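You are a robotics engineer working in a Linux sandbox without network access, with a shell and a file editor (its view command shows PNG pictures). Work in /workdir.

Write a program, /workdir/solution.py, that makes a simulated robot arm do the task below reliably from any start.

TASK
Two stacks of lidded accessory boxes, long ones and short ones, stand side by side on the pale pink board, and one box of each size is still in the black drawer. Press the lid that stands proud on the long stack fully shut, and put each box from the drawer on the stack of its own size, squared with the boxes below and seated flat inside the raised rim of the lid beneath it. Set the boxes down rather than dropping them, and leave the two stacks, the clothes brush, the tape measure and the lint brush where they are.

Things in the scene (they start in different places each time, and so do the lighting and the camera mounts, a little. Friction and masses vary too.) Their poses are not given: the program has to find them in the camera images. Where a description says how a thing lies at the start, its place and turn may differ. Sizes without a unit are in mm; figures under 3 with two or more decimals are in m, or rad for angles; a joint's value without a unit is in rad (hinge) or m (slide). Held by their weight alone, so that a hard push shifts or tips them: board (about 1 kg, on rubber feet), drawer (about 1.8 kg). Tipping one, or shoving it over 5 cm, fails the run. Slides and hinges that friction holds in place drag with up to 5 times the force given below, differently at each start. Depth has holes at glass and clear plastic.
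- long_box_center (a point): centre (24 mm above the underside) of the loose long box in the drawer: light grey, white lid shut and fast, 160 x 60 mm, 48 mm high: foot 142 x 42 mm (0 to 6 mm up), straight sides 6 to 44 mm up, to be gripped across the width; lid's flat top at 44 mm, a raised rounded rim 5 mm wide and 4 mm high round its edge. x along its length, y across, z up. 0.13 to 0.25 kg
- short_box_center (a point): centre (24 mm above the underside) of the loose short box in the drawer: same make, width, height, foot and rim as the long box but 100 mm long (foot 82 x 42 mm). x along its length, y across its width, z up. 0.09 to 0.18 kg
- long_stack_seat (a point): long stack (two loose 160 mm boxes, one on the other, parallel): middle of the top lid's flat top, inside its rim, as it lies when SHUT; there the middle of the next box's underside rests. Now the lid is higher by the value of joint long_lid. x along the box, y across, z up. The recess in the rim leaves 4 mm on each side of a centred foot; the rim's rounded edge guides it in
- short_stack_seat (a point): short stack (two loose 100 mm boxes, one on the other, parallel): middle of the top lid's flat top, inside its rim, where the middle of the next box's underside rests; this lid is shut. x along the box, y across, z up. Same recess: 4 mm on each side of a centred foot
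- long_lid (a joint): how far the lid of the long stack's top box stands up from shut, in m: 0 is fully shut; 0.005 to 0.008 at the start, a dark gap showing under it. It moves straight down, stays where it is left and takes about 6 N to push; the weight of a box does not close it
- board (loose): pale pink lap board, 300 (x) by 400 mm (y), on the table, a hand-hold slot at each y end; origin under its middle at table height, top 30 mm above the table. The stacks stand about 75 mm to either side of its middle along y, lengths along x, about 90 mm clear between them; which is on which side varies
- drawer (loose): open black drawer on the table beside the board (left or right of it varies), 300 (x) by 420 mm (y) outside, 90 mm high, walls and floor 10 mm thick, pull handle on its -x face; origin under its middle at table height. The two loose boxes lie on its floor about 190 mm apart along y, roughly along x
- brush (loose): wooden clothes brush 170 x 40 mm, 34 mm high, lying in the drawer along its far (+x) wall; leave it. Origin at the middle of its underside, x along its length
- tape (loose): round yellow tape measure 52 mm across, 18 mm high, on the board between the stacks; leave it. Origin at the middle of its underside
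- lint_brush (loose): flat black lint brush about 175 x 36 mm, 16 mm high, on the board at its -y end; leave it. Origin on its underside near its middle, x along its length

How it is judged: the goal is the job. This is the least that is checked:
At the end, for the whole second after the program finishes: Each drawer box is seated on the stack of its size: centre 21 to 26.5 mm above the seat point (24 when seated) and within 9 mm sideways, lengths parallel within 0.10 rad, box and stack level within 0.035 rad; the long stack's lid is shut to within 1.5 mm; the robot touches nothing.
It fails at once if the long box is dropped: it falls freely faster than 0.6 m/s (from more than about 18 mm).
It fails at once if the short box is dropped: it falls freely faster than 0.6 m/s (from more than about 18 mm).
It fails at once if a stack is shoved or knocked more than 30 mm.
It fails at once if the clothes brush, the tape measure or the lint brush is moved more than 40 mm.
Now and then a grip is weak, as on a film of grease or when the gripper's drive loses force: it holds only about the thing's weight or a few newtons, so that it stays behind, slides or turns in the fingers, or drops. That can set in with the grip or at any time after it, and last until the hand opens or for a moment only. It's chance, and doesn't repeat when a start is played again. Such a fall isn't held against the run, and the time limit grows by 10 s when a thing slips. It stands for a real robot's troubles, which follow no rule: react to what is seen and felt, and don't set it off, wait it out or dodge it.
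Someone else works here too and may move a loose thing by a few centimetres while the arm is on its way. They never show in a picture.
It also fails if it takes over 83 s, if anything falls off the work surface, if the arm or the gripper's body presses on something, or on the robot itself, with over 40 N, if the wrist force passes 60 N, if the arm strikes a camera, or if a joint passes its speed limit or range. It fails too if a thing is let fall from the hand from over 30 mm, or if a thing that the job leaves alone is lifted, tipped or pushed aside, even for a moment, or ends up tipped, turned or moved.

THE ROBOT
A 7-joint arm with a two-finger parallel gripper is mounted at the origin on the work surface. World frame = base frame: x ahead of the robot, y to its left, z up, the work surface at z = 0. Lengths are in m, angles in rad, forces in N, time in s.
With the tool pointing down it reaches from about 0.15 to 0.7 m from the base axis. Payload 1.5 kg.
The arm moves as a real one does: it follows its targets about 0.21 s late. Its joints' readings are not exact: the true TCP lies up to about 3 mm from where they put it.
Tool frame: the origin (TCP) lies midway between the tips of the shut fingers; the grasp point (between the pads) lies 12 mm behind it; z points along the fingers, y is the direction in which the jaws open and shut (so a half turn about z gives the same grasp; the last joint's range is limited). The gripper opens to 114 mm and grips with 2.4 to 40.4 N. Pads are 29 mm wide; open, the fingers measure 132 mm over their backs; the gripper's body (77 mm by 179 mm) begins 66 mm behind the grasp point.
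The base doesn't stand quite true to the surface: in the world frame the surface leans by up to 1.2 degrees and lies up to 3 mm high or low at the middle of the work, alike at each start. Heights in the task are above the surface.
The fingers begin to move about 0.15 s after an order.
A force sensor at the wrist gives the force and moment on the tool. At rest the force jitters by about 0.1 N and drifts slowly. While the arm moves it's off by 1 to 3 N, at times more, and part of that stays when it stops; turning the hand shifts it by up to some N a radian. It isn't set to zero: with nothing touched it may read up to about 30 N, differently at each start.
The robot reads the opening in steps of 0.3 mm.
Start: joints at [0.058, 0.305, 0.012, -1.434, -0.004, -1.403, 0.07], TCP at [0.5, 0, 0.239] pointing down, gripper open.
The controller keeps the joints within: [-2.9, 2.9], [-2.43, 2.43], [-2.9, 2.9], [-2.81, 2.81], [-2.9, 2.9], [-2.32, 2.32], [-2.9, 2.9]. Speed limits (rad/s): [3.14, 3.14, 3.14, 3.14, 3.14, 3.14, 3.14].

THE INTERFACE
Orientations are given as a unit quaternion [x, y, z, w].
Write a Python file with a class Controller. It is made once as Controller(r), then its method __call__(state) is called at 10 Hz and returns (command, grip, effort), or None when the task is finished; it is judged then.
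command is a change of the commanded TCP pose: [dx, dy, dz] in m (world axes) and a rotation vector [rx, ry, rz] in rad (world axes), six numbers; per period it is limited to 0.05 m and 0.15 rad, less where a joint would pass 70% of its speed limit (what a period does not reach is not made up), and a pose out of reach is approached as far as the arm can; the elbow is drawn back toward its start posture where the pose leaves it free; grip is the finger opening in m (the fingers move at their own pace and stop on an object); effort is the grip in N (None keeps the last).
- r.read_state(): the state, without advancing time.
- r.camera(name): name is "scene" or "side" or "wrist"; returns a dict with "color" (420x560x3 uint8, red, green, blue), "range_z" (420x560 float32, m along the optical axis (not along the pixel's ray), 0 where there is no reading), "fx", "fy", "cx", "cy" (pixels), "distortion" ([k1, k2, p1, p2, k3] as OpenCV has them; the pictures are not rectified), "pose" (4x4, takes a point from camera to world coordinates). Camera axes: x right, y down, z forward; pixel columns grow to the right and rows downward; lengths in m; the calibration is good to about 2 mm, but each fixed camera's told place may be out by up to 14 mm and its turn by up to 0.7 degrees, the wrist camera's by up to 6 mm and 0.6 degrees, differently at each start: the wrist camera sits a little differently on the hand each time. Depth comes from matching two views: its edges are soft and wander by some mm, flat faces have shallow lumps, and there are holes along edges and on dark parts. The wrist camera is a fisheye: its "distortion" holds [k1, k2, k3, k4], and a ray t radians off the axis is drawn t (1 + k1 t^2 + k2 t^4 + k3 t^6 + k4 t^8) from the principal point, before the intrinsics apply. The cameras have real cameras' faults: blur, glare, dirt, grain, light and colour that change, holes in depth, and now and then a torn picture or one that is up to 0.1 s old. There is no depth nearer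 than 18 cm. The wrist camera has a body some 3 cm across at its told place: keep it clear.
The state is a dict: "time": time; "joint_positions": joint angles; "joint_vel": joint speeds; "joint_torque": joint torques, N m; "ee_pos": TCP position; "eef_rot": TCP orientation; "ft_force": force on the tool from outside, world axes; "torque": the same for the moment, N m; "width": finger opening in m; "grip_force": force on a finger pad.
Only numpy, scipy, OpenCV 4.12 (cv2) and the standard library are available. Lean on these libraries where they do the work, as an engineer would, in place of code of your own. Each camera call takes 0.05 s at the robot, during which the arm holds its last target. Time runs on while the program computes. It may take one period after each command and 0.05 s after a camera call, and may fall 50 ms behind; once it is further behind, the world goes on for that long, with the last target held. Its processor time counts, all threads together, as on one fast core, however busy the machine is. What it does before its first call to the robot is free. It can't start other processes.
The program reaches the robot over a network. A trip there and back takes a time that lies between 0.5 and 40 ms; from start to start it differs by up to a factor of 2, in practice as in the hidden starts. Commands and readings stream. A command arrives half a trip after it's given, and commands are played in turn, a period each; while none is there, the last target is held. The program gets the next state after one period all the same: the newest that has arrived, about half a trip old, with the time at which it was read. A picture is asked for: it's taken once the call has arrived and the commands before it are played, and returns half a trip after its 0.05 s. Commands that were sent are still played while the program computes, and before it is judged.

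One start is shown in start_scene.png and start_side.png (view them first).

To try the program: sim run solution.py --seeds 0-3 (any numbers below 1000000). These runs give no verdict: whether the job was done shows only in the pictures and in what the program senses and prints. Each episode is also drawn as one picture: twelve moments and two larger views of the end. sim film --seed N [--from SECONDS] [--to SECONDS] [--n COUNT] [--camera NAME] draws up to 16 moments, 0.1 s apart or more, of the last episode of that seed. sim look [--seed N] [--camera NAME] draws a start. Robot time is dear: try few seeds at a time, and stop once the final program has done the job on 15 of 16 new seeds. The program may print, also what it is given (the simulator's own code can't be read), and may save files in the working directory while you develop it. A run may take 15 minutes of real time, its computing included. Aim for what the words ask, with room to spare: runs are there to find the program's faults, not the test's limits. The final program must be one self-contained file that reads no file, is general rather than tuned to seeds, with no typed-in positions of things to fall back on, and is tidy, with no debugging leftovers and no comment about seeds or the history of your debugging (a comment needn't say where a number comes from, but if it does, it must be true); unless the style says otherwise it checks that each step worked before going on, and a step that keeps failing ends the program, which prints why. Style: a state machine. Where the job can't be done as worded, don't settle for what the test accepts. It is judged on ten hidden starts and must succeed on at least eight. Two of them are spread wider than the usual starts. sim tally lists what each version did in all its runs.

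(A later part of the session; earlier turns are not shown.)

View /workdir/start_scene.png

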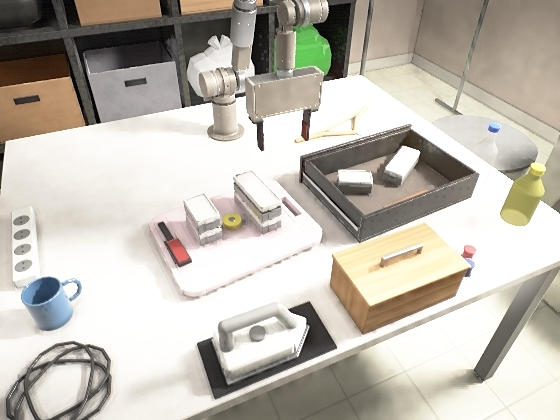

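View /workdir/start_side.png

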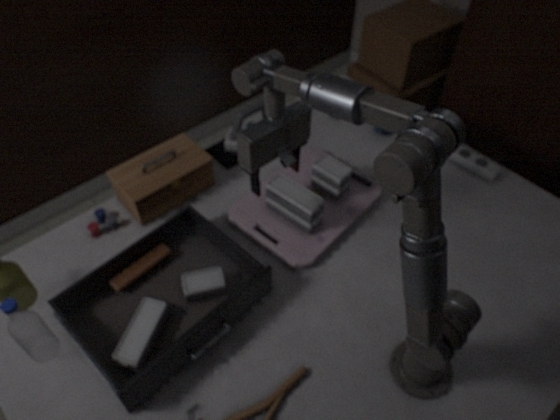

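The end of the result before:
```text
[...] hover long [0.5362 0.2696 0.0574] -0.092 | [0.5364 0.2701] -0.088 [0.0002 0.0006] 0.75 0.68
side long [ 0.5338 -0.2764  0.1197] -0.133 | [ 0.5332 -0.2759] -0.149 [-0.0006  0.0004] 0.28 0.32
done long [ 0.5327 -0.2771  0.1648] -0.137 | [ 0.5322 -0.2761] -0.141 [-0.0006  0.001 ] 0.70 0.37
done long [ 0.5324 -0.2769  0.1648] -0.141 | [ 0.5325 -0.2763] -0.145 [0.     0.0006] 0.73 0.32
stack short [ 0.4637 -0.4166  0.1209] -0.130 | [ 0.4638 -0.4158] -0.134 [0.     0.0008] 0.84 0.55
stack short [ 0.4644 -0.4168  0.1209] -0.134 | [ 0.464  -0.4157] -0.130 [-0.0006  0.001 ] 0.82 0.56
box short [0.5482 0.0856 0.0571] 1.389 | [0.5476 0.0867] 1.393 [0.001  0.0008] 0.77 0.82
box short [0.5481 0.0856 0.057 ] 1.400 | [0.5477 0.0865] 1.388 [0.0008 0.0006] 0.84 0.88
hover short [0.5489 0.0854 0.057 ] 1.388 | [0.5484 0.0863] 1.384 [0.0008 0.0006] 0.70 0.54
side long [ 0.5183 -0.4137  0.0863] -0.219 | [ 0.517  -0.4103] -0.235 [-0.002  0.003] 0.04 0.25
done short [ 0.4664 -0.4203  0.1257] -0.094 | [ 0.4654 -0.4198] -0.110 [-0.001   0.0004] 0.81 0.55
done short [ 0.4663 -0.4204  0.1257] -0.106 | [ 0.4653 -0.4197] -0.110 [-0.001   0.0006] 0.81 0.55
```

```bash
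cd /workdir; cat > solution.py <<'E'
"""Shut the long stack's lid and seat the two drawer boxes on their stacks.

Everything is found with the wrist camera: lids in its depth image, the box in the hand (too near
for depth) by its bright rim. Poses are kept in the table frame, whose z is the height above the
work surface. The hand frame is the tool frame turned upright: x toward the camera, z up.
"""
from collections import Counter
from dataclasses import dataclass, replace

import cv2
import numpy as np
from scipy.optimize import least_squares
from scipy.spatial.transform import Rotation

cv2.setNumThreads(1)

# Boxes and scene
LENGTH = {"long": 0.160, "short": 0.100}
WIDTH = 0.060
BOX_HEIGHT = 0.044  # underside to the lid's flat top
SEAT_HEIGHT = 0.030 + 2 * BOX_HEIGHT
DRAWER_LID_HEIGHT = 0.010 + BOX_HEIGHT

# Hand
PERIOD = 0.1
FINGER_THICKNESS = 0.009
FINGER_HALF_WIDTH = 0.0145
BODY_HALF_SIZE = np.array([0.0385, 0.0895])
BODY_ABOVE_TIPS = 0.078
OPENING = 0.084
GRIP_FORCE = 40.0
GRASP_DEPTH = 0.030  # fingertips below the lid's flat top

# Heights and places of the TCP
SURVEY_POSTS = ((0.33, 0.0, 0.31), (0.33, 0.22, 0.28), (0.33, -0.22, 0.28), (0.48, 0.0, 0.28))
TRAVEL_HEIGHT = 0.200  # empty hand, clear of a finished stack
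LOOK_CLEARANCE = 0.055  # keeps a lid beyond the camera's nearest depth
CARRY_CLEARANCE = 0.048  # under a carried box
SIDE_STEP = 0.110  # beside a stack, where the held box does not hide it

# Forces
BUMP_FORCE = 8.0
CONTACT_FORCE = 4.5
FULL_PRESS_FORCE = 35.0

MAX_TRIES = 4
UP = np.array([0.0, 0.0, 1.0])
UPRIGHT = Rotation.from_rotvec([np.pi, 0, 0])


class Stuck(Exception):
    """The job cannot go on."""


class Setback(Exception):
    """The scene is not as believed; the hand is empty and must look again."""


# ---------------------------------------------------------------- geometry

def matrix(pose):
    """4x4 transform(s) of pose(s) given as x, y, z, roll, pitch, yaw."""
    pose = np.asarray(pose, float)
    result = np.tile(np.eye(4), pose.shape[:-1] + (1, 1))
    result[..., :3, :3] = Rotation.from_euler("xyz", pose[..., 3:]).as_matrix()
    result[..., :3, 3] = pose[..., :3]
    return result


def vector(transform):
    return np.r_[transform[:3, 3], Rotation.from_matrix(transform[:3, :3]).as_euler("xyz")]


def level_pose(position, yaw=0.0):
    return np.r_[position, 0.0, 0.0, yaw]


def shifted(pose, x=0.0, y=0.0, z=0.0):
    """The pose moved along its own heading (x), to its left (y) and straight up (z)."""
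    cos, sin = np.cos(pose[5]), np.sin(pose[5])
    return pose + (x * cos - y * sin, x * sin + y * cos, z, 0, 0, 0)


def at_height(pose, height):
    return np.r_[pose[:2], height, pose[3:]]


def apply(transform, points):
    return points @ transform[:3, :3].T + transform[:3, 3]


def nearest_heading(yaw, reference):
    """Of the headings that describe the same box, the one nearest to the reference."""
    return reference + (yaw - reference + np.pi / 2) % np.pi - np.pi / 2


def fit_plane(points, bands, plane=None):
    """(a, b, c) of z = a x + b y + c, refitted to the points within each band in turn."""
    rows = np.c_[points[:, :2], np.ones(len(points))]
    if plane is None:
        plane = UP * np.median(points[:, 2])
    for band in bands:
        near = np.abs(rows @ plane - points[:, 2]) < band
        if near.sum() > 10:
            plane = np.linalg.lstsq(rows[near], points[near, 2], rcond=None)[0]
    return plane


def plane_frame(plane):
    """The frame that lies in a nearly level plane, above or below the origin."""
    return matrix([0, 0, plane[2], np.arctan(plane[1]), -np.arctan(plane[0]), 0])


# ---------------------------------------------------------------- perception

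@dataclass
class Lid:
    """A box's lid, by the middle of its flat top."""
    size: str
    centre: np.ndarray
    yaw: float
    slope: np.ndarray

    @property
    def pose(self):
        return level_pose(self.centre, self.yaw)

    def distance(self, other):
        return np.linalg.norm(self.centre[:2] - other.centre[:2])

    def turn(self, other):
        return abs(nearest_heading(other.yaw, self.yaw) - self.yaw)

    def agrees(self, other):
        return self.distance(other) < 0.004 and self.turn(other) < 0.05

    def mean(self, other):
        return Lid(self.size, (self.centre + other.centre) / 2,
                   (self.yaw + nearest_heading(other.yaw, self.yaw)) / 2, (self.slope + other.slope) / 2)


class WristCamera:
    """The fisheye's geometry and the correction to its told place on the hand."""

    def __init__(self, robot, arm):
        self.robot, self.arm = robot, arm
        shot = robot.camera("wrist")
        self.intrinsics = np.array([[shot["fx"], 0, shot["cx"]], [0, shot["fy"], shot["cy"]], [0, 0, 1]])
        self.distortion = np.asarray(shot["distortion"], float)
        shape = shot["range_z"].shape
        pixels = np.dstack(np.indices(shape, np.float32)[::-1])
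        slopes = cv2.fisheye.undistortPoints(pixels, self.intrinsics, self.distortion)
        self.usable = np.abs(slopes).max(axis=2) < 2.5
        self.rays = np.dstack([slopes, np.ones(shape, np.float32)])
        self.told_mount = np.linalg.inv(matrix(arm.pose)) @ shot["pose"]
        self.correction = np.eye(4)

    @property
    def mount(self):
        return self.correction @ self.told_mount

    def project(self, points):
        slopes = (points[..., :2] / points[..., 2:]).reshape(1, -1, 2)
        return cv2.fisheye.distortPoints(slopes, self.intrinsics, self.distortion).reshape(*points.shape[:-1], 2)

    def view(self):
        shot = self.robot.camera("wrist")
        hand = np.linalg.inv(self.arm.table) @ shot["pose"] @ np.linalg.inv(self.told_mount)
        return View(self, shot["range_z"], hand)

    def held_box(self, length, expected):
        """Pose of the held box's lid in the hand frame, and how well its rim fits there (up to 1)."""
        grey = cv2.cvtColor(self.robot.camera("wrist")["color"], cv2.COLOR_RGB2GRAY).astype(np.float32)
        image = np.log(cv2.GaussianBlur(grey, (0, 0), 0.6) + 8)
        insets = (-0.001, 0.001, 0.0036, 0.0056)  # to either side of the rim's outer and inner edge
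        sides = np.array([[(x, side * (WIDTH / 2 - inset), 0.003) for inset in insets] for side in (-1, 1)
                          for x in np.linspace(-0.03 - expected[0], length / 2 - 0.008, 20)])
        end = np.array([[(length / 2 - inset, y, 0.003) for inset in insets]
                        for y in np.linspace(-0.021, 0.021, 10)])

        def search(pose, probes, **ranges):
            """The best pose on a grid round the given one; ranges holds (reach, step) per axis."""
            axes = [np.arange(-reach, reach + step / 2, step) for reach, step in
                    (ranges.get(name, (0, 1)) for name in ("x", "y", "z", "roll", "pitch", "yaw"))]
            poses = pose @ matrix(np.stack(np.meshgrid(*axes), -1).reshape(-1, 6))
            seen = np.linalg.inv(self.mount) @ poses
            points = probes.reshape(-1, 3) @ seen[:, :3, :3].transpose(0, 2, 1) + seen[:, None, :3, 3]
            shade = cv2.remap(image, self.project(points).astype(np.float32), None, cv2.INTER_LINEAR)
            shade = shade.reshape(len(poses), -1, 4)
            scores = np.tanh((shade[..., 1:3] - shade[..., ::3]) / 0.15).mean(axis=(1, 2))
            return poses[scores.argmax()], scores.max()

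        coarse, _ = search(matrix(expected) @ matrix(level_pose(-0.009 * UP)), sides,
                           y=(0.0015, 0.0015), z=(0.018, 0.003), pitch=(0.6, 0.06))
        fine, quality = search(coarse, sides, y=(0.0015, 0.0005), z=(0.003, 0.0015), pitch=(0.06, 0.015))
        return vector(search(fine, end, x=(0.025, 0.0005))[0]), quality


class View:
    """One depth picture as points in the table frame."""

    def __init__(self, camera, depth, hand):
        self.hand = hand
        depth = np.where(depth > 0, depth, cv2.medianBlur(depth, 3))
        self.valid = (depth > 0) & camera.usable
        self.points = cv2.transform(camera.rays * depth[..., None], (hand @ camera.mount)[:3])

    def surface(self):
        """The work surface's plane: parallel to the largest low plane, through the lowest one."""
        points = self.points[::4, ::4][self.valid[::4, ::4]]
        near = np.linalg.norm(points[:, :2] - self.hand[:2, 3], axis=1) < 0.5
        points = points[near & (np.abs(points[:, 2]) < 0.025)]
        if len(points) < 200:
            raise Setback("the work surface is not in view")
        rows = np.c_[points[:, :2], np.ones(len(points))]
        triples = np.random.default_rng(0).integers(len(points), size=(150, 3))
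        planes = (np.linalg.pinv(rows[triples]) @ points[triples][..., 2:])[..., 0]
        support = (np.abs(planes @ rows.T - points[:, 2]) < 0.0015).sum(axis=1)
        plane = fit_plane(points, (0.003, 0.003, 0.002), planes[support.argmax()])
        above = points[:, 2] - rows @ plane
        return plane + UP * np.median(above[above < np.percentile(above, 10) + 0.004])

    def lids(self):
        """Every roughly level patch that has the outline of a lid."""
        smooth = cv2.blur(self.points, (3, 3))
        normal = np.cross(cv2.Sobel(smooth, -1, 0, 1), cv2.Sobel(smooth, -1, 1, 0))
        level = normal[..., 2] > 0.8 * np.linalg.norm(normal, axis=2)
        height = self.points[..., 2]
        mask = (level & self.valid & (height > 0.036) & (height < 0.19)).astype(np.uint8)
        mask = cv2.morphologyEx(mask, cv2.MORPH_OPEN, np.ones((3, 3), np.uint8))
        _, labels, stats, _ = cv2.connectedComponentsWithStats(mask, connectivity=4)
        found = []
        for index, (u, v, w, h, area) in enumerate(stats):
            if index and area > 80:
                window = np.s_[max(v - 10, 0):v + h + 10, max(u - 10, 0):u + w + 10]
                found.append(self._fit_lid(window, labels[window] == index))
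        return [lid for lid in found if lid]

    def _fit_lid(self, window, core):
        points = self.points[window]
        plane = fit_plane(points[core], (0.03, 0.004, 0.002))
        above = points[..., 2] - points[..., :2] @ plane[:2] - plane[2]
        mask = (self.valid[window] & (above > -0.005) & (above < 0.008)).astype(np.uint8)
        mask &= cv2.dilate(core.astype(np.uint8), np.ones((15, 15), np.uint8))
        mask = cv2.morphologyEx(mask, cv2.MORPH_OPEN, np.ones((3, 3), np.uint8))
        contours = cv2.findContours(mask, cv2.RETR_EXTERNAL, cv2.CHAIN_APPROX_NONE)[0]
        if not contours:
            return None
        u, v = max(contours, key=cv2.contourArea)[:, 0].T
        outline = points[v, u, :2]
        middle, sides, angle = cv2.minAreaRect(outline)
        if not (0.045 < min(sides) < 0.08 and 0.08 < max(sides) < 0.19):
            return None

        def outside(xy, rectangle):
            x, y, yaw, length, width = rectangle
            cos, sin = np.cos(yaw), np.sin(yaw)
            return (np.abs((xy - (x, y)) @ [[cos, -sin], [sin, cos]]) - (length / 2, width / 2)).max(axis=-1)

        guess = [*middle, np.radians(angle + 90 * (sides[0] < sides[1])), max(sides), min(sides)]
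        fit = least_squares(lambda rectangle: outside(outline, rectangle), guess, loss="soft_l1",
                            f_scale=0.001, x_scale=[1, 1, 15, 1, 1], max_nfev=15)
        x, y, yaw, length, width = fit.x
        size = min(LENGTH, key=lambda name: abs(LENGTH[name] - length))
        inner = (outside(points[..., :2], fit.x) < -0.009) & (mask > 0)
        if (abs(length - LENGTH[size]) > 0.012 or abs(width - WIDTH) > 0.009
                or np.median(np.abs(fit.fun)) > 0.0025 or inner.sum() < 30):
            return None
        plane = fit_plane(points[inner], (0.03, 0.003))
        return Lid(size, np.array([x, y, plane @ (x, y, 1)]), nearest_heading(yaw, 0), plane[:2])

    def find(self, known, reach=0.09):
        """The known lid as it lies now, or None."""
        matches = [lid for lid in self.lids() if lid.size == known.size and lid.distance(known) < reach
                   and abs(lid.centre[2] - known.centre[2]) < 0.02]
        if not matches:
            return None
        lid = min(matches, key=known.distance)
        return replace(lid, yaw=nearest_heading(lid.yaw, known.yaw))

    def plan_grasp(self, lid):
        """(shift along the box, depth below its lid, opening) that keep the hand clear of its neighbours."""
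        x, y, z = apply(np.linalg.inv(matrix(lid.pose)), self.points[self.valid]).T
        others = (z > -GRASP_DEPTH - 0.004) & (np.abs(y) > WIDTH / 2 + 0.007) & (np.hypot(x, y) < 0.16)
        x, y, z = x[others], np.abs(y[others]), z[others]
        stray = 12  # this many points may be noise

        def room(shift):
            beside = np.sort(y[np.abs(x - shift) < FINGER_HALF_WIDTH + 0.004])
            return min(beside[stray:stray + 1].tolist() + [OPENING / 2 + FINGER_THICKNESS + 0.004])

        shifts = np.array([0, 0.1, -0.1, 0.2, -0.2]) * LENGTH[lid.size]
        shift = max(shifts, key=lambda shift: room(shift) - 0.4 * abs(shift))
        opening = max(2 * (room(shift) - FINGER_THICKNESS - 0.004), WIDTH + 0.007)
        under_body = (np.abs(x - shift) < BODY_HALF_SIZE[0] + 0.005) & (y < BODY_HALF_SIZE[1] + 0.005)
        tallest = np.sort(z[under_body])[::-1][stray:stray + 1]
        depth = min([GRASP_DEPTH, *(BODY_ABOVE_TIPS - 0.005 - tallest)])
        return shift, depth, opening


def hand_eye_correction(sightings):
    """The camera's tilt and sideways shift on the hand that make two sightings agree.

    A sighting is (hand transform, a lid's centre, the surface's normal); the hand is turned
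    differently in the two.
    """
    def transform(unknowns):
        return matrix([*unknowns[:2], 0, *unknowns[2:], 0])

    def mismatch(unknowns):
        corrected = []
        for hand, centre, normal in sightings:
            fix = hand @ transform(unknowns) @ np.linalg.inv(hand)
            corrected.append(np.r_[apply(fix, centre)[:2], (fix[:3, :3] @ normal)[:2]])
        return corrected[0] - corrected[1]

    return transform(least_squares(mismatch, np.zeros(4)).x)


# ---------------------------------------------------------------- motion

class Arm:
    """Motions of the hand, as generators that yield one command per period."""

    def __init__(self, state):
        self.state = state
        self.table = np.eye(4)  # table frame to world
        self.target = self.pose
        self.opening = OPENING

    @property
    def pose(self):
        hand = np.eye(4)
        hand[:3, :3] = (Rotation.from_quat(self.state["eef_rot"]) * UPRIGHT).as_matrix()
        hand[:3, 3] = self.state["ee_pos"]
        return vector(np.linalg.inv(self.table) @ hand)

    @property
    def force(self):
        """Upward force on the hand, not zeroed."""
        return self.state["ft_force"][2]

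    @property
    def holding(self):
        return abs(self.state["width"] - WIDTH) < 0.006

    def move_table(self, change):
        self.table = self.table @ change
        self.target = vector(np.linalg.inv(change) @ matrix(self.target))

    def step(self, pose):
        old, new = self.table @ matrix(self.target), self.table @ matrix(pose)
        self.target = np.array(pose)
        turn = Rotation.from_matrix(new[:3, :3] @ old[:3, :3].T).as_rotvec()
        return np.r_[new[:3, 3] - old[:3, 3], turn], self.opening, GRIP_FORCE

    def wait(self, periods):
        for _ in range(periods):
            yield self.step(self.target)

    def settle(self):
        """Wait until the hand is still, and measure further moves from where it has come to rest."""
        yield from self.wait(3)
        for _ in range(10):
            before = self.pose
            yield from self.wait(1)
            if np.abs((self.pose - before) * (1, 1, 1, 0.15, 0.15, 0.15)).max() < 0.0003:
                break
        if np.abs(self.pose - self.target)[:3].max() > 0.002:
            self.target = self.pose

    def move(self, *waypoints, speed=0.45, until=lambda: False):
        """Pass smoothly by the waypoints to the last one; returns False if `until` cut the move short."""
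        origin = self.target
        legs = np.diff([origin, *waypoints], axis=0)
        lengths, turns = np.linalg.norm(legs[:, :3], axis=1), np.linalg.norm(legs[:, 3:], axis=1)
        spans = np.max([1.5 * lengths / speed, np.sqrt(6 * lengths / 1.2), 1.5 * turns / 1.35], axis=0) + 1e-6
        overlaps = 0.35 * np.minimum(spans[:-1], spans[1:])
        starts = np.r_[0, np.cumsum(spans[:-1] - overlaps)]
        for now in np.arange(1, np.ceil((starts[-1] + spans[-1]) / PERIOD) + 1) * PERIOD:
            done = np.clip((now - starts) / spans, 0, 1)
            yield self.step(origin + (done**2 * (3 - 2 * done)) @ legs)
            if until():
                return False
        return True

    def travel(self, goal):
        """Take the empty hand over everything to the goal and let it come to rest."""
        height = max(TRAVEL_HEIGHT, min(self.target[2], goal[2]))
        yield from self.move(at_height(self.target, max(height, self.target[2])),
                             at_height(goal, max(height, goal[2])), goal)
        yield from self.settle()

    def descend(self, goal, speed):
        """Go down to the goal; returns False, having backed off, if the hand meets something."""
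        free, start = self.force, self.target

        def bumped():
            return self.force - free > BUMP_FORCE

        if (yield from self.move(goal, speed=speed, until=bumped)):
            return True
        yield self.step(at_height(self.target, min(self.pose[2] + 0.005, self.target[2] + 0.04)))
        yield from self.move(start)
        return False

    def touch_down(self, lowest, free):
        """Creep down until the hand is borne, then ease off; returns False if it gets to `lowest` first."""
        while self.target[2] > lowest:
            yield self.step(shifted(self.target, z=-0.0013))
            if self.force - free > CONTACT_FORCE:
                yield from self.wait(2)
                if self.force - free > CONTACT_FORCE:
                    break
        else:
            yield from self.wait(3)
            if self.force - free < CONTACT_FORCE:
                return False
        yield self.step(at_height(self.target, self.pose[2] - 0.001))
        return True

    def press(self, lowest, free, gently):
        """Push down to the full force or, if `gently`, only until what gave way has stopped.

        Returns False if the hand gets to `lowest` without meeting a stop.
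        """
        heights, forces = [], []
        while self.pose[2] > lowest:
            force = self.force - free
            if force > CONTACT_FORCE:
                heights.append(self.pose[2])
                forces.append(force)
            stopped = (len(heights) > 3 and heights[0] - heights[-1] > 0.0035
                       and heights[-4] - heights[-1] < 0.0004 and forces[-1] - forces[-4] > 3)
            if force > FULL_PRESS_FORCE or (gently and stopped):
                return True
            advance = np.clip((FULL_PRESS_FORCE - force) * 5e-5, 0.0003, 0.0012)
            yield self.step(shifted(self.target, z=-advance))
        return False

    def set_fingers(self, opening):
        """Open or shut the fingers and wait until they have stopped."""
        self.opening = opening
        yield from self.wait(3)
        for _ in range(15):
            before = self.state["width"]
            yield from self.wait(1)
            if abs(self.state["width"] - before) < 0.0005:
                break


# ---------------------------------------------------------------- the job

class Controller:
    """State machine: each state is a generator of commands that returns the next state."""

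    def __init__(self, robot):
        self.arm = Arm(robot.read_state())
        self.camera = WristCamera(robot, self.arm)
        self.stacks = {}  # size -> the lid that is the seat
        self.boxes = {}  # size -> the lid of the box to be stacked
        self.seated = set()
        self.calibrated = False
        self.lid_shut = False
        self.tries = Counter()
        self.size = None  # the size being worked on
        self.grasp_plan = None
        self.in_hand = None  # pose of the held box's lid in the hand frame
        self.commands = self.run()

    def __call__(self, state):
        self.arm.state = state
        return next(self.commands, None)

    def run(self):
        state = self.survey
        try:
            while state:
                try:
                    state = yield from state()
                except Setback as setback:
                    self.say(setback)
                    state = self.back_off
            self.say("done: the lid is shut and both boxes are seated")
        except Stuck as reason:
            self.say(f"giving up: {reason}")

    def say(self, message):
        print(f"{self.arm.state['time']:5.1f} s  {message}")

    def attempt(self, step, limit=MAX_TRIES):
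        self.tries[step] += 1
        if self.tries[step] > limit:
            raise Stuck(f"could not {step} in {limit} tries")

    # ---- looking

    def measure(self, known):
        """The lid from two pictures that agree, and the last of these pictures."""
        last = None
        for _ in range(5):
            view = self.camera.view()
            lid = view.find(known)
            if lid and last and lid.agrees(last):
                return lid.mean(last), view
            last = lid or last
            yield from self.arm.wait(1)
        raise Setback(f"a {known.size} lid is not where it was")

    def overlook(self, lid, far=True):
        """Measure a lid from straight above, where none of the box's sides show."""
        for _ in range(3):
            post = shifted(lid.pose, x=-self.camera.mount[0, 3], z=LOOK_CLEARANCE)
            post[2] = max(post[2], SEAT_HEIGHT + 0.03)
            if far:
                yield from self.arm.travel(post)
            else:
                yield from self.arm.move(at_height(self.arm.target, max(post[2] - 0.015, self.arm.target[2])), post)
                yield from self.arm.settle()
            known, far = lid, False
            lid, view = yield from self.measure(known)
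            if lid.distance(known) < 0.025 and lid.turn(known) < 0.3:
                break
        return lid, view

    def hover(self, lid, shift=0.0):
        """Bring the hand over a lid; returns the lid as last seen from there."""
        yield from self.arm.move(shifted(lid.pose, x=shift, z=LOOK_CLEARANCE))
        yield from self.arm.settle()
        seen = self.camera.view().find(lid)
        if seen and seen.agrees(lid):
            return lid
        return (yield from self.measure(lid))[0]

    def sort_lids(self, lids):
        """Note which lids are the stacks' and which belong to the boxes still to be stacked."""
        stacks, boxes = {}, {}
        for lid in lids:
            height, known = lid.centre[2], self.stacks.get(lid.size)
            if lid.size in self.seated:
                continue
            if -0.012 < height - SEAT_HEIGHT < 0.018 and np.abs(lid.slope).max() < 0.06:
                stacks[lid.size] = lid
            elif known and lid.distance(known) < 0.03 and height > SEAT_HEIGHT + 0.03:
                stacks[lid.size], boxes[lid.size] = known, lid
            elif lid.size not in boxes and (known or abs(height - DRAWER_LID_HEIGHT) < 0.009):
                boxes[lid.size] = lid
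        return stacks, boxes

    def slip(self):
        """The held box's pose in the hand if it has clearly shifted from where it was, else None."""
        for _ in range(2):
            pose, quality = self.camera.held_box(LENGTH[self.size], self.in_hand)
            change = np.abs(pose - self.in_hand)
            clear = change > (0.006, np.inf, 0.006, np.inf, 0.09, np.inf)
            if quality < 0.25 or not clear.any():
                return None
        self.say(f"the {self.size} box has slipped in the fingers")
        clear |= change > (0.003, np.inf, 0.003, np.inf, 0.04, np.inf)
        return np.where(clear, pose, self.in_hand)

    # ---- carrying

    def hand_for(self, seat):
        """The hand pose that puts the held box's underside on the given pose."""
        return vector(matrix(shifted(seat, z=BOX_HEIGHT)) @ np.linalg.inv(matrix(self.in_hand)))

    def carry(self, *waypoints, speed=0.35):
        yield from self.arm.move(*waypoints, speed=speed, until=lambda: not self.arm.holding)
        if self.arm.holding:
            yield from self.arm.settle()
        if not self.arm.holding:
            raise Setback(f"the {self.size} box has left the fingers")

    def route(self):
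        """The place beside the stack to which the box is carried, high enough for the way there."""
        stack, box = self.stacks[self.size], self.boxes[self.size]
        other = next(lid for size, lid in self.stacks.items() if size != self.size)
        to_stack = np.linalg.inv(matrix(stack.pose))
        box_side, other_side = (apply(to_stack, lid.centre)[1] for lid in (box, other))
        side = np.sign(box_side if abs(box_side) > WIDTH else -other_side)
        post = shifted(stack.pose, y=side * SIDE_STEP, z=CARRY_CLEARANCE)
        way = np.linspace(box.centre[:2], post[:2], 20)
        if other.size in self.seated and np.linalg.norm(way - other.centre[:2], axis=1).min() < 0.19:
            post[2] += BOX_HEIGHT
        return post

    def lower_onto(self, seat):
        """Lower the held box until it is borne near the given pose; returns whether it is."""
        arm, goal = self.arm, self.hand_for(seat)
        free = arm.force
        if not (yield from arm.descend(shifted(goal, z=0.007), speed=0.06)):
            if not (yield from arm.touch_down(goal[2], free)) or arm.pose[2] > goal[2] + 0.02:
                return False
            return True
        if (yield from arm.touch_down(goal[2] - 0.007, free)):
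            return True
        # A weak grip passes on no force: the box rises between the fingers instead.
        pose = self.slip()
        return not arm.holding or (pose is not None and pose[2] > self.in_hand[2] + 0.003)

    # ---- states

    def survey(self):
        """Find the work surface, the stacks and the boxes from high up."""
        self.attempt("find the stacks and boxes", limit=8)
        arm = self.arm
        wanted = set(LENGTH) - self.seated
        stacks, boxes = {}, {}
        for post in SURVEY_POSTS:
            yield from arm.travel(level_pose(post))
            if not self.stacks and not stacks and not boxes:
                arm.move_table(plane_frame(self.camera.view().surface()))
            for _ in range(2):
                new_stacks, new_boxes = self.sort_lids(self.camera.view().lids())
                stacks, boxes = {**new_stacks, **stacks}, {**new_boxes, **boxes}
                if wanted <= stacks.keys() & boxes.keys():
                    break
            else:
                continue
            break
        else:
            missing = [f"{size} {name}" for name, seen in (("stack", stacks), ("box", boxes))
                       for size in wanted - seen.keys()]
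            raise Stuck(f"cannot see an upright {' or '.join(missing)}")
        for size, lid in stacks.items():
            if size not in self.stacks or lid.distance(self.stacks[size]) > 0.008:
                self.stacks[size] = lid
        self.boxes.update(boxes)
        return self.choose

    def choose(self):
        """Pick the next piece of work; the far stack is served first, so no box passes a finished one."""
        yield from ()
        if not self.calibrated:
            return self.calibrate
        if not self.lid_shut:
            return self.press_lid
        wanted = set(LENGTH) - self.seated
        if not wanted:
            return None
        middle = np.mean([box.centre for box in self.boxes.values()], axis=0)
        self.size = max(wanted, key=lambda size: np.linalg.norm(self.stacks[size].centre - middle))
        box, stack = self.boxes[self.size], self.stacks[self.size]
        on_stack = box.distance(stack) < 0.03 and box.centre[2] > stack.centre[2]
        return self.check_seat if on_stack else self.approach

    def calibrate(self):
        """Find how the camera sits on the hand by looking at the short stack with two headings."""
        self.attempt("calibrate the wrist camera")
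        stack = self.stacks["short"]
        bearing = np.arctan2(stack.centre[1], stack.centre[0])
        aligned = nearest_heading(stack.yaw, bearing / 2)
        across = aligned + np.copysign(np.pi / 2, bearing - aligned)
        sightings = []
        for heading in (across, aligned):
            post = shifted(level_pose(stack.centre, heading), x=-self.camera.mount[0, 3], z=LOOK_CLEARANCE)
            yield from (self.arm.move(post) if sightings else self.arm.move(shifted(post, z=0.03), post))
            yield from self.arm.settle()
            stack, view = yield from self.measure(stack)
            surface = plane_frame(view.surface())
            sightings.append((view.hand, stack.centre, surface[:3, 2]))
        correction = hand_eye_correction(sightings)
        error = vector(correction)
        if np.linalg.norm(error[:2]) > 0.014 or np.linalg.norm(error[3:5]) > 0.025:
            raise Setback("the two looks at the short stack disagree")
        self.camera.correction = correction @ self.camera.correction
        self.arm.move_table(plane_frame(self.camera.view().surface()))
        self.stacks["short"], _ = yield from self.measure(replace(stack, yaw=aligned))
        self.calibrated = True
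        return self.choose

    def press_lid(self):
        """Push the proud lid down with the shut fingertips."""
        self.attempt("shut the lid")
        arm = self.arm
        lid, _ = yield from self.overlook(self.stacks["long"], far=False)
        self.stacks["long"] = yield from self.hover(lid)
        if not self.stacks["long"].agrees(lid):
            return self.press_lid
        arm.opening, free = 0.0, arm.force
        if not (yield from arm.descend(shifted(lid.pose, z=0.009), speed=0.08)):
            raise Setback("the fingers met something above the lid")
        stopped = yield from arm.press(lid.centre[2] - 0.018, free, gently=self.tries["shut the lid"] == 1)
        touched = arm.pose[2]
        yield from arm.move(shifted(lid.pose, z=0.015))
        arm.opening = OPENING
        if not stopped:
            raise Setback("the fingers missed the lid")
        lid, _ = yield from self.overlook(lid, far=False)
        self.stacks["long"] = lid
        proud = lid.centre[2] - self.stacks["short"].centre[2]
        if proud > (0.001 if self.tries["shut the lid"] == 1 else 0.002):
            self.say(f"the lid still stands {proud * 1000:.1f} mm proud")
            return self.press_lid
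        # The touch also tells how much higher things lie than the camera puts them.
        lift = matrix(level_pose(UP * np.clip(touched - lid.centre[2], -0.008, 0.008)))
        self.camera.correction = lift @ self.camera.correction
        arm.move_table(lift)
        self.lid_shut = True
        self.say("the lid is shut")
        return self.choose

    def approach(self):
        """Measure the box, and bring the open hand over it."""
        self.attempt(f"reach the {self.size} box", limit=2 * MAX_TRIES)
        box, stack = self.boxes[self.size], self.stacks[self.size]
        bearing = np.arctan2(box.centre[1], box.centre[0])
        box = replace(box, yaw=nearest_heading(box.yaw, (bearing + stack.yaw) / 2))
        far = np.linalg.norm(box.centre[:2] - self.arm.target[:2]) > 0.1
        box, view = yield from self.overlook(box, far)
        self.grasp_plan = shift, depth, opening = view.plan_grasp(box)
        if depth < 0.012:
            raise Stuck(f"the {self.size} box lies where the hand cannot get down to it")
        self.boxes[self.size] = yield from self.hover(box, shift)
        if not self.boxes[self.size].agrees(box):
            self.say(f"the {self.size} box has been moved")
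            return self.approach
        return self.grasp

    def grasp(self):
        """Close the fingers across the box."""
        self.attempt(f"seat the {self.size} box")
        arm, box = self.arm, self.boxes[self.size]
        shift, depth, arm.opening = self.grasp_plan
        if not (yield from arm.descend(shifted(box.pose, x=shift, z=-depth), speed=0.1)):
            self.say("the fingers met something on the way down")
            arm.opening = OPENING
            return self.approach
        yield from arm.set_fingers(0.0)
        along, _, above = apply(np.linalg.inv(matrix(arm.pose)), box.centre)
        self.in_hand = level_pose((along, 0, above))
        if not arm.holding or self.slip() is not None:
            self.say(f"the {self.size} box is not in the fingers as planned")
            return self.let_go
        return self.lift

    def lift(self):
        """Raise the box to carrying height and see that it has stayed put in the fingers."""
        height = self.hand_for(self.route())[2]
        yield from self.carry(at_height(self.arm.target, height), speed=0.25)
        pose = self.slip()
        if pose is None:
            return self.deliver
        self.in_hand = pose
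        return self.put_back

    def put_back(self):
        """Set the box down where it came from, for a fresh grip."""
        seat = shifted(self.boxes[self.size].pose, z=-BOX_HEIGHT)
        above = self.hand_for(shifted(seat, z=0.035))
        yield from self.carry(at_height(above, self.arm.target[2]), above)
        if (pose := self.slip()) is not None:
            self.in_hand = pose
        if not (yield from self.lower_onto(seat)):
            raise Stuck(f"found nothing to set the {self.size} box down on")
        return self.let_go

    def let_go(self):
        """Open the fingers round the standing box, and try again."""
        yield from self.arm.set_fingers(self.grasp_plan[2])
        yield from self.arm.move(shifted(self.arm.target, z=0.06))
        self.arm.opening = OPENING
        return self.approach

    def deliver(self):
        """Carry the box to its stack, looking at the stack once more on the way."""
        self.attempt(f"bring the {self.size} box over its stack", limit=2 * MAX_TRIES)
        post = self.route()
        yield from self.carry(self.hand_for(post))
        stack = self.stacks[self.size]
        seen = self.camera.view().find(stack) or self.camera.view().find(stack)
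        if seen is None:
            self.say(f"cannot see the {self.size} stack")
            yield from self.carry(self.hand_for(at_height(self.boxes[self.size].pose, post[2])))
            self.stacks[self.size] = stack
            return self.put_back
        again = None if seen.agrees(stack) else self.camera.view().find(seen)
        if again and again.agrees(seen) and not again.mean(seen).agrees(stack):
            self.say(f"the {self.size} stack has been moved")
            self.stacks[self.size] = stack = again.mean(seen)
        if (pose := self.slip()) is not None:
            self.in_hand = pose
        yield from self.carry(self.hand_for(at_height(stack.pose, post[2])),
                              self.hand_for(shifted(stack.pose, z=0.022)))
        return self.set_down

    def set_down(self):
        """Lower the box into the rim, and let go once the stack bears it."""
        arm, stack = self.arm, self.stacks[self.size]
        if (pose := self.slip()) is not None:
            self.in_hand = pose
            yield from self.carry(self.hand_for(shifted(stack.pose, z=0.022)))
        if not (yield from self.lower_onto(stack.pose)):
            self.say(f"the {self.size} box did not come to rest on the seat")
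            yield from self.carry(self.hand_for(at_height(stack.pose, self.route()[2])))
            return self.deliver
        yield from arm.set_fingers(OPENING)
        self.boxes[self.size] = replace(stack, centre=stack.centre + UP * BOX_HEIGHT)
        return self.check_seat

    def check_seat(self):
        """See that the box lies flat and square within the rim."""
        stack = self.stacks[self.size]
        box = replace(self.boxes[self.size], yaw=nearest_heading(self.boxes[self.size].yaw, stack.yaw))
        box, _ = yield from self.overlook(box, far=self.arm.target[2] > TRAVEL_HEIGHT)
        self.boxes[self.size] = box
        along, across, height = apply(np.linalg.inv(matrix(stack.pose)), box.centre) - UP * BOX_HEIGHT
        tilt = np.linalg.norm(box.slope - stack.slope)
        self.say(f"{self.size} box: {along * 1000:.1f} mm along, {across * 1000:.1f} mm across, "
                 f"{height * 1000:.1f} mm up, turned {box.turn(stack):.3f}, tilted {tilt:.3f}")
        if max(abs(along), abs(across)) > 0.007 or height > 0.0016 or tilt > 0.02 or box.turn(stack) > 0.06:
            return self.approach
        self.seated.add(self.size)
        return self.choose

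    def back_off(self):
        """Open the empty hand and start over from the survey."""
        yield from self.arm.wait(2)
        yield from self.arm.move(shifted(self.arm.target, z=0.03))
        self.arm.opening = OPENING
        return self.survey
E
cat > dev/rec_tail.py <<'E'

import pickle as _pk, time as _t
np.set_printoptions(precision=4,suppress=True,linewidth=160)
_C=Controller
class _R:
    def __init__(s,r): s.r=r; s.pics=[]; s.c=None
    def read_state(s): return s.r.read_state()
    def camera(s,n):
        c=s.r.camera(n)
        if s.c: s.pics.append((s.c.name(),dict(c,range_z=c['range_z'].astype('f2')),dict(s.c.arm.state),s.c.arm.table.copy(),s.c.camera.mount.copy(),s.c.camera.told_mount))
        return c
_hb=WristCamera.held_box
def hb(s,L,e):
    p,q=_hb(s,L,e); print('      hand %.1f'%s.arm.state['time'],np.round((p-e)[:3]*1e3,1),'pitch %.3f q %.2f gf %.0f'%(p[4]-e[4],q,s.arm.state['grip_force'])); return p,q
WristCamera.held_box=hb
_pg=View.plan_grasp
def pg(s,l):
    p=_pg(s,l); print('      plan',np.array(p),l.centre,'%.2f'%l.yaw); return p
View.plan_grasp=pg
_td=Arm.touch_down
def td(s,lo,fr):
    ok=yield from _td(s,lo,fr); print('      touch',ok,'early %.1f F %.1f'%((s.pose[2]-lo-.007)*1e3,s.force-fr),np.round((s.pose-s.target)[:2]*1e3,1)); return ok
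Arm.touch_down=td
class Controller(_C):
    def __init__(s,r):
        s.R=_R(r); super().__init__(s.R); s.R.c=s; s.log=[]; s.seq=[]
    def name(s):
        g=s.commands
        try: return g.gi_frame.f_locals['state'].__name__
        except Exception: return 'end'
    def __call__(s,st):
        c=super().__call__(st); n=s.name()
        if not s.seq or s.seq[-1][0]!=n: s.seq.append((n,st['time']))
        s.log.append(dict(st,name=n,target=s.arm.target.copy(),pose=s.arm.pose))
        if c is None:
            print(' '.join('%s@%.1f'%a for a in s.seq)); print('corr',vector(s.camera.correction),{k:v.pose[[0,1,2,5]] for k,v in s.stacks.items()})
            f='/workdir/data/r_%d.pkl'%int(_t.time()*1000%1e9); print(f); _pk.dump((s.R.pics,s.log),open(f,'wb'))
        return c
E
cat > dev/go.sh <<'E'
cd /workdir; cat solution.py dev/rec_tail.py $2 > dev/rec.py; sim run dev/rec.py --seeds $1
E
bash dev/go.sh 0-2
```

```text
seed 0: ran (54.65 s)
  peaks (forces smoothed over 0.04 s; joint_speed as a share of its limit): {'wrist_N': 22.1, 'joint_speed': 0.46}
  printed:
     17.1 s  the lid is shut
          plan [0.    0.03  0.084] [0.5466 0.0894 0.0542] 1.38
          hand 24.0 [2.  0.  1.6] pitch -0.030 q 0.64 gf 40
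          hand 26.0 [3.  0.  1.5] pitch -0.015 q 0.76 gf 40
          hand 28.9 [-0.9  1.  -1.5] pitch 0.030 q 0.72 gf 40
          hand 31.1 [-0.9  1.  -1.5] pitch 0.015 q 0.75 gf 40
          touch True early -0.1 F 15.3 [-0.2  0.2]
     35.4 s  short box: 0.2 mm along, 0.6 mm across, 0.0 mm up, turned 0.008, tilted 0.002
          plan [0.    0.03  0.084] [0.5422 0.2724 0.054 ] -0.10
          hand 42.9 [-0.5  0.  -0. ] pitch -0.045 q 0.77 gf 40
          hand 44.6 [ 0.   0.5 -0. ] pitch -0.000 q 0.81 gf 40
          hand 47.1 [-1.5  1.  -1.4] pitch 0.060 q 0.70 gf 40
          hand 49.1 [-2.   0.5 -1.6] pitch -0.030 q 0.70 gf 40
          touch True early -0.3 F 12.0 [ 0.2 -0.2]
     53.3 s  long box: -0.4 mm along, 0.6 mm across, 0.1 mm up, turned 0.008, tilted 0.001
     53.3 s  done: the lid is shut and both boxes are seated
    survey@0.1 calibrate@1.7 press_lid@8.5 approach@17.1 grasp@22.0 lift@24.0 deliver@26.0 set_down@31.1 check_seat@33.5 approach@35.4 grasp@40.9 lift@42.9 deliver@44.6 set_down@49.1 check_seat@51.4 end@53.3
    corr [ 0.0034  0.0025 -0.0026 -0.0075 -0.0023  0.    ] {'long': array([ 0.5362, -0.2754,  0.1186, -0.1306]), 'short': array([ 0.4676, -0.4151,  0.1189, -0.1316])}
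    /workdir/data/r_216039730.pkl
seed 1: ran (52.13 s)
  peaks (forces smoothed over 0.04 s; joint_speed as a share of its limit): {'wrist_N': 27.17, 'joint_speed': 0.55}
  printed:
     16.2 s  the lid is shut
          plan [0.    0.03  0.084] [ 0.5548 -0.1002  0.0552] -0.35
          hand 22.9 [ 1.4 -0.5  1.5] pitch -0.030 q 0.76 gf 40
          hand 24.7 [ 1.1 -0.5 -1.5] pitch 0.030 q 0.71 gf 40
          hand 27.4 [ 2.  -1.5  2.9] pitch 0.060 q 0.51 gf 40
          hand 29.4 [ 0.7 -1.5  1.4] pitch 0.120 q 0.53 gf 40
          hand 29.4 [ 0.5 -1.5 -0. ] pitch 0.090 q 0.51 gf 40
          touch True early 2.3 F 15.5 [ 0.1 -0.3]
     33.4 s  short box: -0.4 mm along, 0.2 mm across, 0.2 mm up, turned 0.003, tilted 0.002
          plan [0.    0.03  0.084] [ 0.5416 -0.3182  0.0554] 0.81
          hand 40.8 [ 0.1 -1.   4.5] pitch 0.015 q 0.70 gf 40
          hand 42.6 [ 0.5 -1.   3. ] pitch -0.015 q 0.66 gf 40
          hand 44.8 [ 0.5 -1.   3. ] pitch -0.030 q 0.65 gf 40
          hand 46.6 [ 0.  -1.5  3. ] pitch 0.105 q 0.41 gf 40
          hand 46.6 [ 1.1 -1.   4.5] pitch -0.045 q 0.40 gf 40
          touch True early -0.6 F 13.4 [ 0.1 -0.3]
     50.8 s  long box: -0.2 mm along, -0.1 mm across, 0.2 mm up, turned 0.004, tilted 0.001
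     50.8 s  done: the lid is shut and both boxes are seated
    survey@0.1 calibrate@1.7 press_lid@8.1 approach@16.2 grasp@21.0 lift@22.9 deliver@24.7 set_down@29.4 check_seat@31.5 approach@33.4 grasp@38.9 lift@40.8 deliver@42.6 set_down@46.6 check_seat@48.9 end@50.8
    corr [ 0.0027 -0.0038 -0.001  -0.0014 -0.0034  0.    ] {'long': array([0.4214, 0.1676, 0.1194, 0.401 ]), 'short': array([0.3302, 0.296 , 0.1192, 0.3875])}
    /workdir/data/r_216039611.pkl
seed 2: ran (68.86 s)
  peaks (forces smoothed over 0.04 s; joint_speed as a share of its limit): {'wrist_N': 21.3, 'joint_speed': 0.46}
  printed:
     16.7 s  the lid is shut
          plan [0.    0.03  0.084] [0.5176 0.3213 0.0533] 0.96
          hand 24.0 [1.5 0.5 0. ] pitch -0.015 q 0.78 gf 40
          hand 25.8 [1.5 0.5 0. ] pitch -0.015 q 0.80 gf 40
          hand 29.4 [ 1.   1.5 -4.5] pitch -0.000 q 0.65 gf 40
          hand 31.5 [ 1.   1.5 -4.5] pitch -0.015 q 0.67 gf 40
          touch True early 0.2 F 13.7 [ 0.  -0.6]
     35.7 s  long box: 1.1 mm along, 0.1 mm across, 0.0 mm up, turned 0.004, tilted 0.001
          plan [0.    0.03  0.084] [0.5179 0.1143 0.0536] 0.04
          hand 42.6 [ 0.5  1.  -3. ] pitch 0.015 q 0.75 gf 34
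          hand 44.4 [ 0.5  1.  -3. ] pitch 0.015 q 0.76 gf 23
          hand 46.8 [ 1.   1.5 -4.5] pitch -0.045 q 0.62 gf 23
          hand 48.6 [14.5  1.5 -4.5] pitch -0.000 q 0.57 gf 23
          hand 48.6 [14.   1.5 -5.8] pitch -0.015 q 0.57 gf 23
     48.6 s  the short box has slipped in the fingers
          touch False early -6.5 F 3.4 [ 0.6 -0.4]
          hand 51.6 [-13.1   2.    2.5] pitch 0.075 q 0.51 gf 23
          hand 51.6 [-12.5   2.    3.9] pitch 0.075 q 0.50 gf 23
     51.6 s  the short box has slipped in the fingers
     54.1 s  short box: -10.7 mm along, 0.3 mm across, 2.3 mm up, turned 0.000, tilted 0.054
          plan [0.    0.03  0.084] [ 0.5318 -0.1831  0.1643] 0.06
          hand 58.6 [-1.5  2.  -5.9] pitch 0.060 q 0.59 gf 40
          hand 60.0 [-0.4  1.5 -4.5] pitch 0.015 q 0.63 gf 40
          hand 61.5 [-0.4  1.5 -4.5] pitch -0.000 q 0.66 gf 40
          hand 63.5 [-0.4  1.5 -4.5] pitch 0.015 q 0.61 gf 40
          touch True early 1.7 F 11.3 [ 1.4 -0.5]
     67.5 s  short box: -1.6 mm along, 0.3 mm across, 0.3 mm up, turned 0.001, tilted 0.002
     67.5 s  done: the lid is shut and both boxes are seated
    survey@0.1 calibrate@1.7 press_lid@8.2 approach@16.7 grasp@22.0 lift@24.0 deliver@25.8 set_down@31.5 check_seat@33.8 approach@35.7 grasp@40.7 lift@42.6 deliver@44.4 set_down@48.6 check_seat@52.4 approach@54.1 grasp@56.6 lift@58.6 deliver@60.0 set_down@63.5 check_seat@65.6 end@67.5
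    corr [ 0.0046  0.0024 -0.0013  0.0059  0.0001  0.    ] {'short': array([ 0.543 , -0.1827,  0.1179,  0.0607]), 'long': array([ 0.5474, -0.3326,  0.1179, -0.0153])}
    /workdir/data/r_216112047.pkl
seed 0 drawn, picture: /workdir/pics/film_8_0.png
seed 1 drawn, picture: /workdir/pics/film_8_1.png
seed 2 drawn, picture: /workdir/pics/film_8_2.png
3 run
```

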